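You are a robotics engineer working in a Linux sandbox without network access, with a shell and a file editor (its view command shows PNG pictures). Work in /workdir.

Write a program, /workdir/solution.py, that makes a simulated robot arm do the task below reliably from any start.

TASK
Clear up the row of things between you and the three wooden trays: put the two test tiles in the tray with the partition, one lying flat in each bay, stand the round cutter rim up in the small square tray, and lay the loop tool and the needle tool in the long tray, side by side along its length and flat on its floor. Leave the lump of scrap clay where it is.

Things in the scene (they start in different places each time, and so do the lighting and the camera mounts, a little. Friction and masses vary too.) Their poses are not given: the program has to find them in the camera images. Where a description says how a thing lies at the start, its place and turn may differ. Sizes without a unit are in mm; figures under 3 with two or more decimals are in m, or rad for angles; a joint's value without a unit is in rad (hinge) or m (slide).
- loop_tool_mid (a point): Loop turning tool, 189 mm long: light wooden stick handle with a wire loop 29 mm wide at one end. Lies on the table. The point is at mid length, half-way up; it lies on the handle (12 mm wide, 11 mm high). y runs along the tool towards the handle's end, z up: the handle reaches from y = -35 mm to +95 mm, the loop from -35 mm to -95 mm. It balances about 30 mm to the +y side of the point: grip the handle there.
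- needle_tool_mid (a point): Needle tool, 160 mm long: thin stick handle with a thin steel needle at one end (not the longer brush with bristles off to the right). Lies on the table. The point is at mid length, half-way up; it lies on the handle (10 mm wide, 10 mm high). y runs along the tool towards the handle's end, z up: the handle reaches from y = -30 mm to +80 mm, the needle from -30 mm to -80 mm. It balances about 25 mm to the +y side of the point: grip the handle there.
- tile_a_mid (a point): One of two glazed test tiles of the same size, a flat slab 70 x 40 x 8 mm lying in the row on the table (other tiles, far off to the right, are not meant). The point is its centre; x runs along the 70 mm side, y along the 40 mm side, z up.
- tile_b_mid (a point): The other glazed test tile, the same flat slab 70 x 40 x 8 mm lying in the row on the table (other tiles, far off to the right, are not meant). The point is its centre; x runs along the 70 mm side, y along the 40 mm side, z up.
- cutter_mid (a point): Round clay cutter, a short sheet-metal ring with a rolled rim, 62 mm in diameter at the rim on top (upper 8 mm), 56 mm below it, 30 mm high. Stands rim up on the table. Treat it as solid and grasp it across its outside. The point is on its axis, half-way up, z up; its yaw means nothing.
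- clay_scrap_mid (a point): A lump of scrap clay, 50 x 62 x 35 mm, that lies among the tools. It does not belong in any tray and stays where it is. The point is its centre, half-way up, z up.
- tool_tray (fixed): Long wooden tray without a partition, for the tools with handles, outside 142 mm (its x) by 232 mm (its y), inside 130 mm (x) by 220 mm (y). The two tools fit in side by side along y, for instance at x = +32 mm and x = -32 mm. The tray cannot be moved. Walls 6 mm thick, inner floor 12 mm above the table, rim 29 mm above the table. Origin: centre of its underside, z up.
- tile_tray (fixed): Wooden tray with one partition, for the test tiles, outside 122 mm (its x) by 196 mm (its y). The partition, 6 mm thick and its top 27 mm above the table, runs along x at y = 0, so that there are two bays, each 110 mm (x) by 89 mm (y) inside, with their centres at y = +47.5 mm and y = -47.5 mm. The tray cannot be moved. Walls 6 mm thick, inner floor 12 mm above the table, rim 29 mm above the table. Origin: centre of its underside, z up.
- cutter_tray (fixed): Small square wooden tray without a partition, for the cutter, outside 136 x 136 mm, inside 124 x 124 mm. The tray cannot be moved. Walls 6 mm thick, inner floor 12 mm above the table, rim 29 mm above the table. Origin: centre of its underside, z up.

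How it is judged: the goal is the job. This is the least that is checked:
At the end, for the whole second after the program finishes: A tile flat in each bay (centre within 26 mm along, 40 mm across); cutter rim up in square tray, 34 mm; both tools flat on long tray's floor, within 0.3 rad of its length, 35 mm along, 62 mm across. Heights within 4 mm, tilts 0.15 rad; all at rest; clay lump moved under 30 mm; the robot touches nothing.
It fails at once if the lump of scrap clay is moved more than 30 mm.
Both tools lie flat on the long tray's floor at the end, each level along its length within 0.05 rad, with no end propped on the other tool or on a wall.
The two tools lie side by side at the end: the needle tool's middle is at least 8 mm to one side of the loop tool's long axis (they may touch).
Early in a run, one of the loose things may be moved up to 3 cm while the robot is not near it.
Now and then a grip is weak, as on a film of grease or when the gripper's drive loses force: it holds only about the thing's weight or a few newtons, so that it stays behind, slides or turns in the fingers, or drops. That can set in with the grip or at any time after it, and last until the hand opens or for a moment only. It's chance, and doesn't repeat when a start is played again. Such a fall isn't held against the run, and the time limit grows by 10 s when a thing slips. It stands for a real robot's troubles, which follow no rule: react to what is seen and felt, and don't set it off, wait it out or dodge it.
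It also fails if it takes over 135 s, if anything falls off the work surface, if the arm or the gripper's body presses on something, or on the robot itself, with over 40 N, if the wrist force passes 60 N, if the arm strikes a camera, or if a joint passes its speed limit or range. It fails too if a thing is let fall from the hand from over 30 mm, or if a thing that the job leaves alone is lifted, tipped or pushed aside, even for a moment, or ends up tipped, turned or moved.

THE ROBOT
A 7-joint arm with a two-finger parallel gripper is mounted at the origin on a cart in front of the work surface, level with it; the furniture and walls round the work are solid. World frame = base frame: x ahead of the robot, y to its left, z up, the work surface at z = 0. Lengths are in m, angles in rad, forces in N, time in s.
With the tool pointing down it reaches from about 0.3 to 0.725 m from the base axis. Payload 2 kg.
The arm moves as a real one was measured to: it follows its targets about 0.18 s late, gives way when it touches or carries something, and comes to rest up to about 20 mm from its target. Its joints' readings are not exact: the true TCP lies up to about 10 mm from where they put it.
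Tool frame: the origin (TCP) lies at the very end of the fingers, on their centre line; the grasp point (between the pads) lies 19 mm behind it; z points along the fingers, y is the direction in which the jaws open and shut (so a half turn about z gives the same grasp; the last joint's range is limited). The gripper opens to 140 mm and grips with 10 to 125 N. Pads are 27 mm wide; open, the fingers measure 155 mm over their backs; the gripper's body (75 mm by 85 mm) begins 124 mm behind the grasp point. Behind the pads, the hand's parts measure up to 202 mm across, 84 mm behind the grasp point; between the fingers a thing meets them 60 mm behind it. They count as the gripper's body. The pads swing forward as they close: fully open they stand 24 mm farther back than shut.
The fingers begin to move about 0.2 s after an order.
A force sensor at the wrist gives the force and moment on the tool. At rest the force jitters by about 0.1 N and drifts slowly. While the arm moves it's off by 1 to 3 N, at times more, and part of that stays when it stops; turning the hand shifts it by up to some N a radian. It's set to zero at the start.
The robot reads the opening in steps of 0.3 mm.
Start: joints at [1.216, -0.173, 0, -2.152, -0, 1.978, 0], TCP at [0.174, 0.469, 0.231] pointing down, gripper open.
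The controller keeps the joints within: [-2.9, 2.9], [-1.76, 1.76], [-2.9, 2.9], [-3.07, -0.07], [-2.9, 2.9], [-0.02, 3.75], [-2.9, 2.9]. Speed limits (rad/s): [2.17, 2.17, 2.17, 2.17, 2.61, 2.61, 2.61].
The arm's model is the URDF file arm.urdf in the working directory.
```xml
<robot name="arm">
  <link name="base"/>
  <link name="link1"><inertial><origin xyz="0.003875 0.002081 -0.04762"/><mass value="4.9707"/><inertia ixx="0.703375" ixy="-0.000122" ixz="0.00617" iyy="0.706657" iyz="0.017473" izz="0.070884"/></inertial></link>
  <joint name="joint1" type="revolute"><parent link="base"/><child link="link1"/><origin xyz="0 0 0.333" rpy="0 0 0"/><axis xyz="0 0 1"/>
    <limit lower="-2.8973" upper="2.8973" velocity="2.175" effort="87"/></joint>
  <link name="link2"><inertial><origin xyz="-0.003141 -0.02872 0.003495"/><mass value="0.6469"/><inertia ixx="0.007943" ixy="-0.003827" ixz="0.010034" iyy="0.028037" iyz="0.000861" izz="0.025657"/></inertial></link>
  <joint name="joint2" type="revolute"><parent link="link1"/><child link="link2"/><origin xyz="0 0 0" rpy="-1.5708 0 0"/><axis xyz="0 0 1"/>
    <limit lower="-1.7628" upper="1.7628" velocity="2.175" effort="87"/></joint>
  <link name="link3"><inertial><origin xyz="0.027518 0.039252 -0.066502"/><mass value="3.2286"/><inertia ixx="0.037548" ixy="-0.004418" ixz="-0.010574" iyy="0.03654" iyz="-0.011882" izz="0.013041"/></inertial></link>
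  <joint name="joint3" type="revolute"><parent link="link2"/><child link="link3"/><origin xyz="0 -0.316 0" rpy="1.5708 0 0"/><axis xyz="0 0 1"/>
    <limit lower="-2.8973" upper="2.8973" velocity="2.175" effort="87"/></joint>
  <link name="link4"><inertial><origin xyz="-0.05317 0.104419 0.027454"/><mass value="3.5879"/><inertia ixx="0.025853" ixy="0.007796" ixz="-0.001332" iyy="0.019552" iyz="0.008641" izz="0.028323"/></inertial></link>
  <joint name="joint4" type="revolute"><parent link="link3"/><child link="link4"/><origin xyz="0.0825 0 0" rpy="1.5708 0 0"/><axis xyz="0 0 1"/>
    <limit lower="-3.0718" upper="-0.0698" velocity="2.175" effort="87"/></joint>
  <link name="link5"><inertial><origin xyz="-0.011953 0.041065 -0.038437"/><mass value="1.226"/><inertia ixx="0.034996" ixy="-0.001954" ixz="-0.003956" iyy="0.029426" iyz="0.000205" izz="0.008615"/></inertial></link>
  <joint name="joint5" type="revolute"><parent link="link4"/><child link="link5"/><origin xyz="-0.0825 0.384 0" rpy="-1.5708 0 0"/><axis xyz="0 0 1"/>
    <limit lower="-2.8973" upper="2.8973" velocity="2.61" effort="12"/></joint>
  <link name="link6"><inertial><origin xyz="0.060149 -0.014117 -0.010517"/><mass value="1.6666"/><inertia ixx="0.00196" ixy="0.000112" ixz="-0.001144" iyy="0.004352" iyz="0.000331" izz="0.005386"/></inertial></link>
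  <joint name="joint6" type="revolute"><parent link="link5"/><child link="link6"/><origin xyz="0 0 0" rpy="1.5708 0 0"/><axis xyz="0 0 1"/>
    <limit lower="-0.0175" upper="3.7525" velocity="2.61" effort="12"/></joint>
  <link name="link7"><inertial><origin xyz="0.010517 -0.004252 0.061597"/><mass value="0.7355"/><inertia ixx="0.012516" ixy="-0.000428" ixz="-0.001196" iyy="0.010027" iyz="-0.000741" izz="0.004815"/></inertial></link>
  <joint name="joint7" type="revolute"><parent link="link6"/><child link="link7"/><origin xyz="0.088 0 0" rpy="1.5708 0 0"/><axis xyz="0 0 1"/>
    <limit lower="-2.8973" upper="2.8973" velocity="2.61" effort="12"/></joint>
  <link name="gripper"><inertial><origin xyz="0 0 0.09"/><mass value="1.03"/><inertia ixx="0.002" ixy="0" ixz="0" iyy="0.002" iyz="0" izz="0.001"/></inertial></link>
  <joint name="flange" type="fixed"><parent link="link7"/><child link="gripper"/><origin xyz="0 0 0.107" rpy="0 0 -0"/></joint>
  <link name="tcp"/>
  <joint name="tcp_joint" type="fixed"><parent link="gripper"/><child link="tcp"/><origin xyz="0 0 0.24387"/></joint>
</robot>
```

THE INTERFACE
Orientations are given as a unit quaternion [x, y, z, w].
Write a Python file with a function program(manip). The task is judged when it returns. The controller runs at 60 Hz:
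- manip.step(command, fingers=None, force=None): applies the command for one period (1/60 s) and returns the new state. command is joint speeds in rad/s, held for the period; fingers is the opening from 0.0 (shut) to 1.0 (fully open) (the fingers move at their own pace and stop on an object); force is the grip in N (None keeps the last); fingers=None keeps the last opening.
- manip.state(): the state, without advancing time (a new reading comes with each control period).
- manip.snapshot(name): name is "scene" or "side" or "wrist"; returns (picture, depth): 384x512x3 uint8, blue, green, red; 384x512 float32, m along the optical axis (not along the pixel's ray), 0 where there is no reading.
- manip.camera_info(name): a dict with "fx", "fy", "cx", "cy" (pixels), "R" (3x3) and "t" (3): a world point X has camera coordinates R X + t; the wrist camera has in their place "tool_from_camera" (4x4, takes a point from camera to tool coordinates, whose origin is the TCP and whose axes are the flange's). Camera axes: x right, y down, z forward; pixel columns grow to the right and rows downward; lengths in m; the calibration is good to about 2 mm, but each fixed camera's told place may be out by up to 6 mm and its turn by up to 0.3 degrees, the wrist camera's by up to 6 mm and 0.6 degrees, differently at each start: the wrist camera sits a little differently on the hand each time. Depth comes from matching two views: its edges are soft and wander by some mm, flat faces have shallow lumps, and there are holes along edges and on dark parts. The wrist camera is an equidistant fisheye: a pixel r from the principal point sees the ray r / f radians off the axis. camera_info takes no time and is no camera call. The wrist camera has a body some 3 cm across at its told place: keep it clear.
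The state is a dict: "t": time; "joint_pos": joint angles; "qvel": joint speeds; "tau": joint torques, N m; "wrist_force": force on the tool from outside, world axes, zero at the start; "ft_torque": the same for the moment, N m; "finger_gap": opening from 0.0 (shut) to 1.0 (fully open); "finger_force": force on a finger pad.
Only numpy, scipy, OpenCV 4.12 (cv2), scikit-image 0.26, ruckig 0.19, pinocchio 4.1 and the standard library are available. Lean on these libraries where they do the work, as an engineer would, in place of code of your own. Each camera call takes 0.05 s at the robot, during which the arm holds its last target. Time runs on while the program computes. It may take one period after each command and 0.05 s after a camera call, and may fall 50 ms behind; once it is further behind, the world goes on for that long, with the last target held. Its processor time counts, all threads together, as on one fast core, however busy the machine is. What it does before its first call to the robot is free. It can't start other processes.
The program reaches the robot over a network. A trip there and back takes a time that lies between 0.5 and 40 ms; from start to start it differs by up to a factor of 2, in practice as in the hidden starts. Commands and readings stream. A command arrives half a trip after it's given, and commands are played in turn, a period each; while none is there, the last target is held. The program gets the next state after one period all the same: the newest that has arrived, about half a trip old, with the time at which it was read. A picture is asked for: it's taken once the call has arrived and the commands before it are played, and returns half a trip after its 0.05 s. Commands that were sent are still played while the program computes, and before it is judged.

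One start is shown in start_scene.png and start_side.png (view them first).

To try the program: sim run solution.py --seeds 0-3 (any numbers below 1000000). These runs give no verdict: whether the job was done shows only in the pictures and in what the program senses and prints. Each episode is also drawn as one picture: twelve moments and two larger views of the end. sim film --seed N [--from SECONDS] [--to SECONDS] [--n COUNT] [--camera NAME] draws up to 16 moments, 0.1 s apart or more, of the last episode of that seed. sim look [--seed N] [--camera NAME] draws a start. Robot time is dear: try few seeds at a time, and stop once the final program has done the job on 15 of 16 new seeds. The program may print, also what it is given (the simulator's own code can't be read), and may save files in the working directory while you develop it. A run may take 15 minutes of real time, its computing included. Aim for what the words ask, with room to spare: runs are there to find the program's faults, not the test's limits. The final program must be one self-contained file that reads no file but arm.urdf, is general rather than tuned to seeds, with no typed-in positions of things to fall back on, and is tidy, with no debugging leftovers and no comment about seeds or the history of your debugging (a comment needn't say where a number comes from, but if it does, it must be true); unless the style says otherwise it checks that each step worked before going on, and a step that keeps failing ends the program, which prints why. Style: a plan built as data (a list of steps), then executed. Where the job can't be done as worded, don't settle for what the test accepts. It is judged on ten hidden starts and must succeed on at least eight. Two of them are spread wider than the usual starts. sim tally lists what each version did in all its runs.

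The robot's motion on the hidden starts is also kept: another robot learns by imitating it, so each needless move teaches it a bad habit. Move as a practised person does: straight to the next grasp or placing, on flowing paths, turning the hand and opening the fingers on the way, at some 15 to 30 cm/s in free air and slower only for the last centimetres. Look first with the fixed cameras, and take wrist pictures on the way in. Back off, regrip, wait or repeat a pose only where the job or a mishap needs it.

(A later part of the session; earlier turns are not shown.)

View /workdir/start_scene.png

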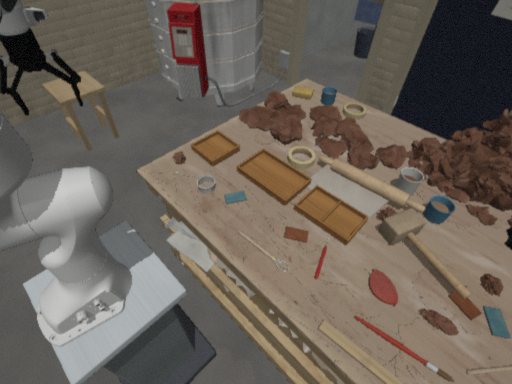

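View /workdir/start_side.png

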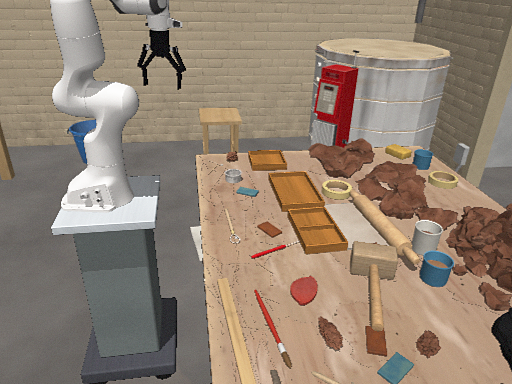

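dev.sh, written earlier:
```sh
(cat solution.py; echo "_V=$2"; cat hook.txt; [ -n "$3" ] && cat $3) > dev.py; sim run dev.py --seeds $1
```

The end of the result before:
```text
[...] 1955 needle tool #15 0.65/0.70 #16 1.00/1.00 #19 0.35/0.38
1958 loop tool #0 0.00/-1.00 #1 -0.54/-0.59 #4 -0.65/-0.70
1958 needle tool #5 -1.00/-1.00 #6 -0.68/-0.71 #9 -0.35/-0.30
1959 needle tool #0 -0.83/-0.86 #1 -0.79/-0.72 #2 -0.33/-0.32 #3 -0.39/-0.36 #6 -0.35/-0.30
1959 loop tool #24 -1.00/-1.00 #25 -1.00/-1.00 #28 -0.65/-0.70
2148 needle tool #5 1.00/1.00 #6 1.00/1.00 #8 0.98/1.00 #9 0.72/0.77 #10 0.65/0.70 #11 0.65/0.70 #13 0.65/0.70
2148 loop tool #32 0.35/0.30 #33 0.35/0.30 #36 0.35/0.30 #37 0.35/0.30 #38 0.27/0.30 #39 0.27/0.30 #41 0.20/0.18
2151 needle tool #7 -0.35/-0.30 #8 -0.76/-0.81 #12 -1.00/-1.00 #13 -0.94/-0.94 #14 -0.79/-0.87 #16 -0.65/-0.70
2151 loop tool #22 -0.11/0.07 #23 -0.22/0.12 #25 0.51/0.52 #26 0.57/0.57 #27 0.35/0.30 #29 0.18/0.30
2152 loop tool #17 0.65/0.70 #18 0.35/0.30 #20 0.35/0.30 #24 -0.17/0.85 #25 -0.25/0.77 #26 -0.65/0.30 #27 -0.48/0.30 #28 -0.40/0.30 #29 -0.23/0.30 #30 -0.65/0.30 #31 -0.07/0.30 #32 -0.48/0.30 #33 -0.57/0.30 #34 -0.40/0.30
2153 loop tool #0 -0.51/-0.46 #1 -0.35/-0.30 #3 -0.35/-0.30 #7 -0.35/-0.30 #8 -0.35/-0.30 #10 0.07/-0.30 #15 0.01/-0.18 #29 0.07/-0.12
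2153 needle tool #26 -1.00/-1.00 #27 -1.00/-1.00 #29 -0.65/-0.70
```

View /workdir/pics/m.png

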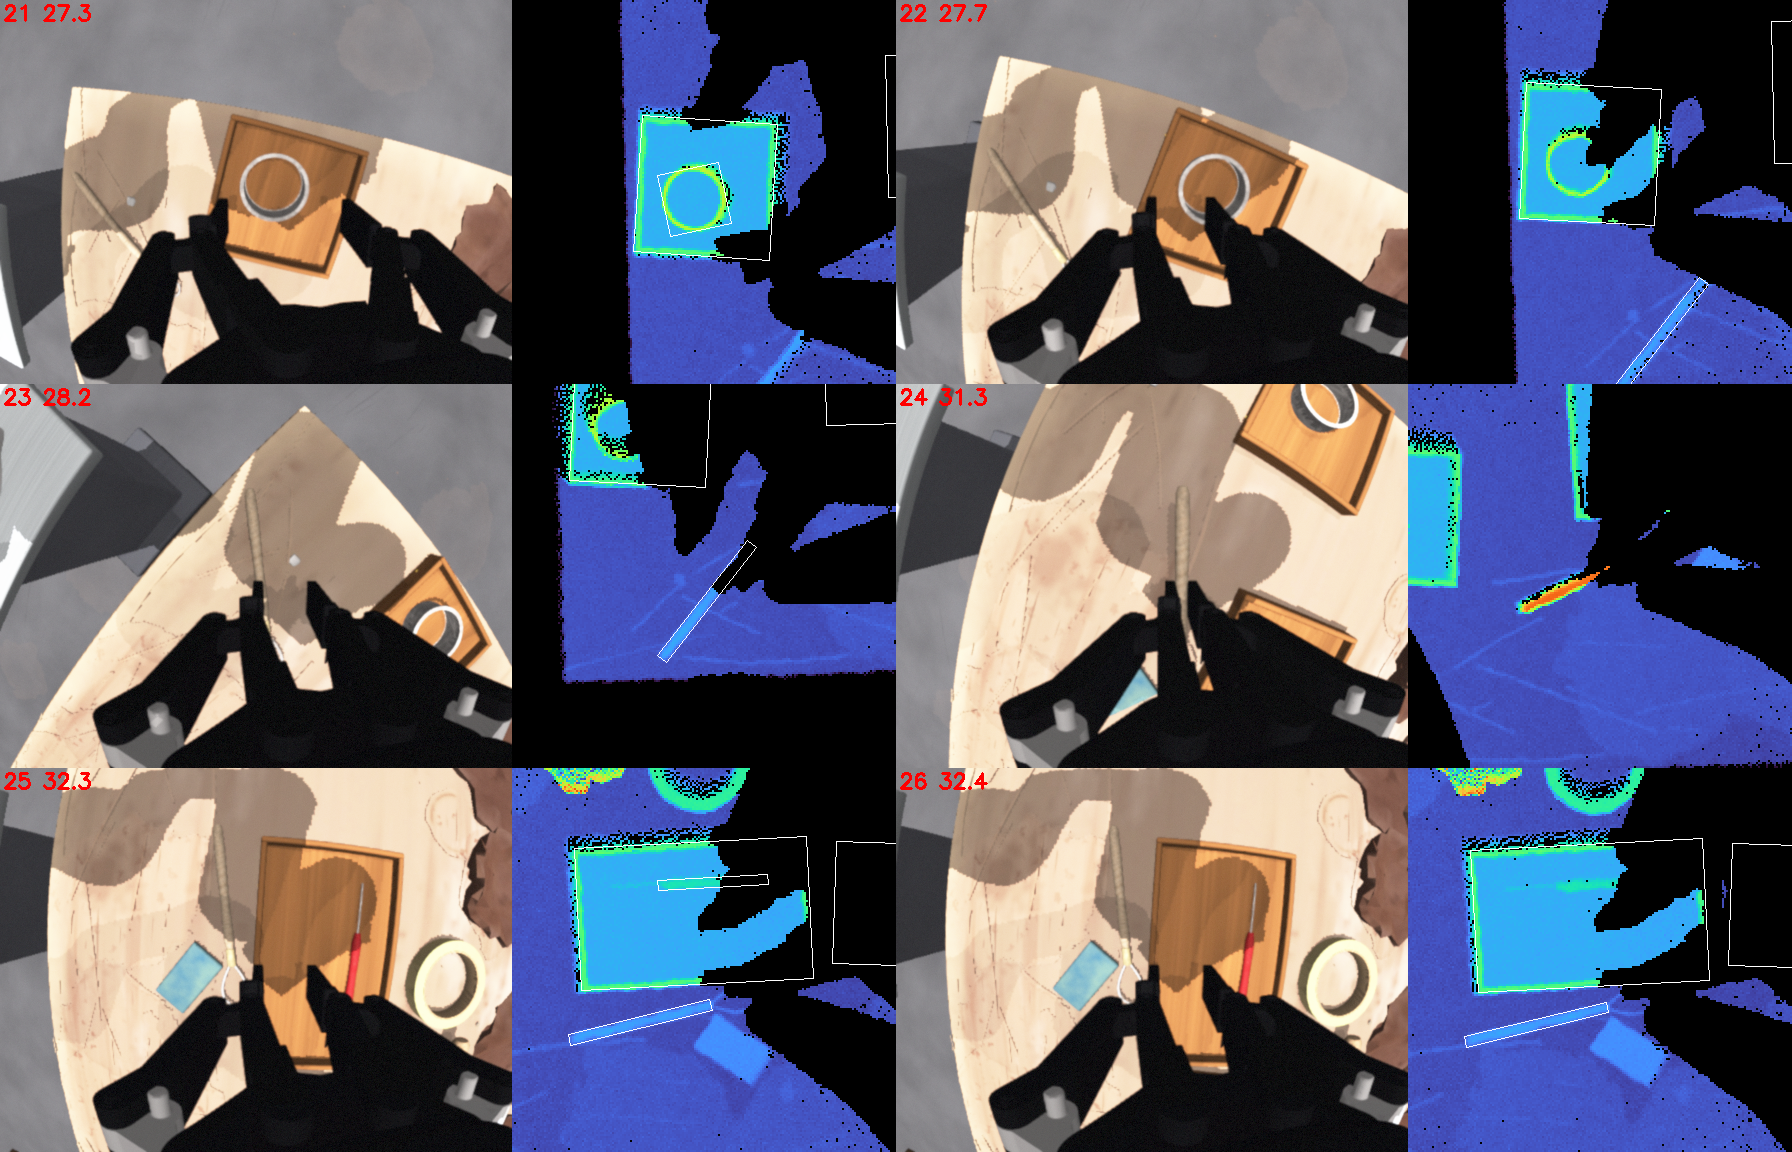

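```bash
cd /workdir; sed -i 's/^_ND=.*/_ND=lambda t:3 if t.kind=="ring" else 1/; s/MAX_TRIES=7/MAX_TRIES=8/' drop.txt; sed -i 's/abs(t.size\[0\]\/2-r-_J\[0\].held\[0\])>.006/(abs(t.size[0]\/2-r-_J[0].held[0])>.006 and _J[0].grasp.width<.06)/' hook.txt; bash dev.sh 8-11 0 drop.txt
```

```text
seed 8: ran (44.8 s, 0.29 s of it while the program computed)
  peaks (forces smoothed over 0.04 s; joint_speed as a share of its limit): {'wrist_N': 11.16, 'joint_speed': 0.56}
  printed:
    [0.63, 0.6, 0.55, 0.87, 0.85, 0.64, 0.81, 0.72]
    3.4 took loop tool loc[0.008 0.    0.   ] h1.0 at2.1 gap9.2 op33 F26 pressFalse uh2.2
       DROP loop tool 4.8 0.16
    5.2 s, carry loop tool: it slipped out of the fingers
    7.9 took loop tool loc[0.008 0.    0.   ] h27.6 at29.5 gap9.2 op33 F27 pressFalse uh3.0
    9.8 put at26.3 pressTrue
    10.1 ok err [ 2. -1.] top [23.  0.  0.] vote -2.1
    12.5 took brown tile loc[0. 0. 0.] h1.0 at-0.3 gap38.5 op62 F25 pressFalse uh1.1
       DROP brown tile 14.3 0.11
    14.7 s, carry brown tile: it slipped out of the fingers
    17.6 took brown tile loc[0. 0. 0.] h28.9 at28.1 gap39.6 op62 F24 pressFalse uh1.5
    19.9 ok err [1. 1.] top [20.  0.  0.] vote 0.0
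    22.8 took cutter loc[0. 0. 0.] h8.0 at4.7 gap57.6 op84 F25 pressFalse uh8.4
       DROP cutter 25.3 0.09
    25.7 s, carry cutter: it slipped out of the fingers
    29.0 took blue tile loc[0. 0. 0.] h1.0 at0.4 gap38.5 op62 F26 pressFalse uh1.7
       DROP blue tile 30.8 0.13
    31.2 s, carry blue tile: it slipped out of the fingers
    34.6 took needle tool loc[0. 0. 0.] h1.0 at1.5 gap8.5 op32 F26 pressFalse uh1.6
       DROP needle tool 36.1 0.07
    36.4 s, carry needle tool: it slipped out of the fingers
    40.4 took needle tool loc[0. 0. 0.] h13.0 at13.6 gap8.5 op17 F27 pressFalse uh1.6
       hold #33 6.9
    42.8 ok err [ 0. -1.] top [22.  0.  0.] vote 1.9
    Done: everything was seen lying in its tray.
    trip 0.002 file 2327
seed 9: ran (48.72 s, 0.33 s of it while the program computed)
  peaks (forces smoothed over 0.04 s; joint_speed as a share of its limit): {'wrist_N': 6.33, 'joint_speed': 0.69}
  printed:
    [0.59, 0.48, 0.65, 0.86, 0.85, 0.73, 0.81, 0.66]
    3.6 s, take needle tool: the fingers closed to 0 mm
    6.4 took needle tool loc[0.042 0.    0.   ] h1.0 at1.1 gap8.5 op32 F27 pressFalse uh1.2
       DROP needle tool 6.9 0.13
    7.2 s, carry needle tool: it slipped out of the fingers
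    10.2 took needle tool loc[-0.009  0.     0.   ] h1.0 at1.5 gap8.5 op32 F26 pressFalse uh1.5
    13.4 ok err [0. 2.] top [22.  0.  0.] vote 4.1
    16.3 took blue tile loc[-0.018  0.     0.   ] h1.0 at1.0 gap38.5 op62 F25 pressFalse uh2.3
       hold #12 None
       DROP blue tile 17.7 0.07
       hold #13 None
    18.0 s, carry blue tile: it slipped out of the fingers
    21.6 took brown tile loc[0. 0. 0.] h1.4 at1.0 gap38.2 op62 F25 pressFalse uh2.3
    22.0 s, carry brown tile: it slipped out of the fingers
    25.8 took brown tile loc[0.    0.    1.571] h1.0 at-2.5 gap68.2 op92 F26 pressFalse uh2.4
    29.3 ok err [-0.  3.] top [20.  0.  0.] vote 0.0
    32.7 took cutter loc[0.    0.    0.524] h8.0 at5.5 gap58.3 op84 F25 pressFalse uh9.1
    33.2 s, carry cutter: it slipped out of the fingers
    37.4 took cutter loc[0.    0.    1.833] h9.2 at6.1 gap58.3 op84 F25 pressFalse uh9.8
       DROP cutter 38.7 0.08
    39.1 s, carry cutter: it slipped out of the fingers
    42.8 took loop tool loc[-0.008  0.     0.   ] h1.0 at1.7 gap9.2 op33 F26 pressFalse uh1.8
       DROP loop tool 45.5 0.06
    45.9 s, carry loop tool: it slipped out of the fingers
    Done: everything was seen lying in its tray.
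    trip 0.001 file 2329
seed 10: ran (36.26 s, 0.31 s of it while the program computed)
  peaks (forces smoothed over 0.04 s; joint_speed as a share of its limit): {'wrist_N': 5.44, 'joint_speed': 0.54}
  printed:
    [0.5, 0.66, 0.64, 0.9, 0.87, 0.76, 0.79, 0.45]
    3.5 took needle tool loc[0. 0. 0.] h1.0 at1.8 gap8.9 op32 F26 pressFalse uh1.9
       DROP needle tool 6.2 0.08
    6.5 s, carry needle tool: it slipped out of the fingers
    10.1 took blue tile loc[0. 0. 0.] h1.8 at1.6 gap38.2 op62 F25 pressFalse uh2.9
       DROP blue tile 12.7 0.09
    13.1 s, carry blue tile: it slipped out of the fingers
    16.8 took cutter loc[0. 0. 0.] h8.0 at5.3 gap58.7 op84 F25 pressFalse uh9.0
       DROP cutter 17.9 0.06
    18.3 s, carry cutter: it slipped out of the fingers
    20.8 took cutter loc[0. 0. 0.] h20.0 at16.8 gap59.0 op84 F25 pressFalse uh8.5
       DROP cutter 21.2 0.09
    21.6 s, carry cutter: it slipped out of the fingers
    25.4 took loop tool loc[0.008 0.    0.   ] h1.0 at1.7 gap9.2 op33 F26 pressFalse uh1.8
       DROP loop tool 26.5 0.12
    26.9 s, carry loop tool: it slipped out of the fingers
    30.4 took brown tile loc[0. 0. 0.] h1.0 at0.5 gap38.5 op62 F25 pressFalse uh1.8
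       DROP brown tile 33.0 0.08
    33.3 s, carry brown tile: it slipped out of the fingers
    Done: everything was seen lying in its tray.
    trip 0.004 file 2332
seed 11: ran (57.11 s, 0.33 s of it while the program computed)
  peaks (forces smoothed over 0.04 s; joint_speed as a share of its limit): {'wrist_N': 6.28, 'joint_speed': 0.61}
  printed:
    [0.63, 0.4, 0.64, 0.84, 0.87, 0.73, 0.82, 0.65]
    3.5 took blue tile loc[0. 0. 0.] h1.0 at1.6 gap38.5 op62 F25 pressFalse uh2.9
       DROP blue tile 4.9 0.16
    5.3 s, carry blue tile: it slipped out of the fingers
    8.5 took blue tile loc[0.018 0.    0.   ] h7.8 at6.8 gap38.2 op52 F26 pressFalse uh1.0
       hold #6 None
       hold #7 None
    10.8 put at18.6 pressTrue
    11.2 ok err [5. 2.] top [20.  0.  0.] vote 0.0
    14.6 took cutter loc[0.    0.    0.785] h8.0 at5.4 gap58.3 op84 F25 pressFalse uh9.1
       DROP cutter 15.4 0.18
    15.8 s, carry cutter: it slipped out of the fingers
    19.3 took cutter loc[0.   0.   2.88] h8.0 at4.5 gap58.3 op84 F25 pressFalse uh8.2
       DROP cutter 19.7 0.2
    20.2 s, carry cutter: it slipped out of the fingers
    23.2 took cutter loc[0.   0.   2.88] h8.0 at4.6 gap58.0 op84 F25 pressFalse uh8.3
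       DROP cutter 23.7 0.12
    24.1 s, carry cutter: it slipped out of the fingers
    29.0 s, search cutter: it is nowhere to be seen
    35.7 s, search cutter: it is nowhere to be seen
    42.3 s, search cutter: it is nowhere to be seen
    49.0 s, search cutter: it is nowhere to be seen
    55.6 s, search cutter: it is nowhere to be seen
    Stopped: the cutter failed 8 times, last because it is nowhere to be seen
    trip 0.0 file 2335
seed 8 drawn, picture: /workdir/pics/film_41_8.png
seed 9 drawn, picture: /workdir/pics/film_41_9.png
seed 10 drawn, picture: /workdir/pics/film_41_10.png
seed 11 drawn, picture: /workdir/pics/film_41_11.png
4 run
```

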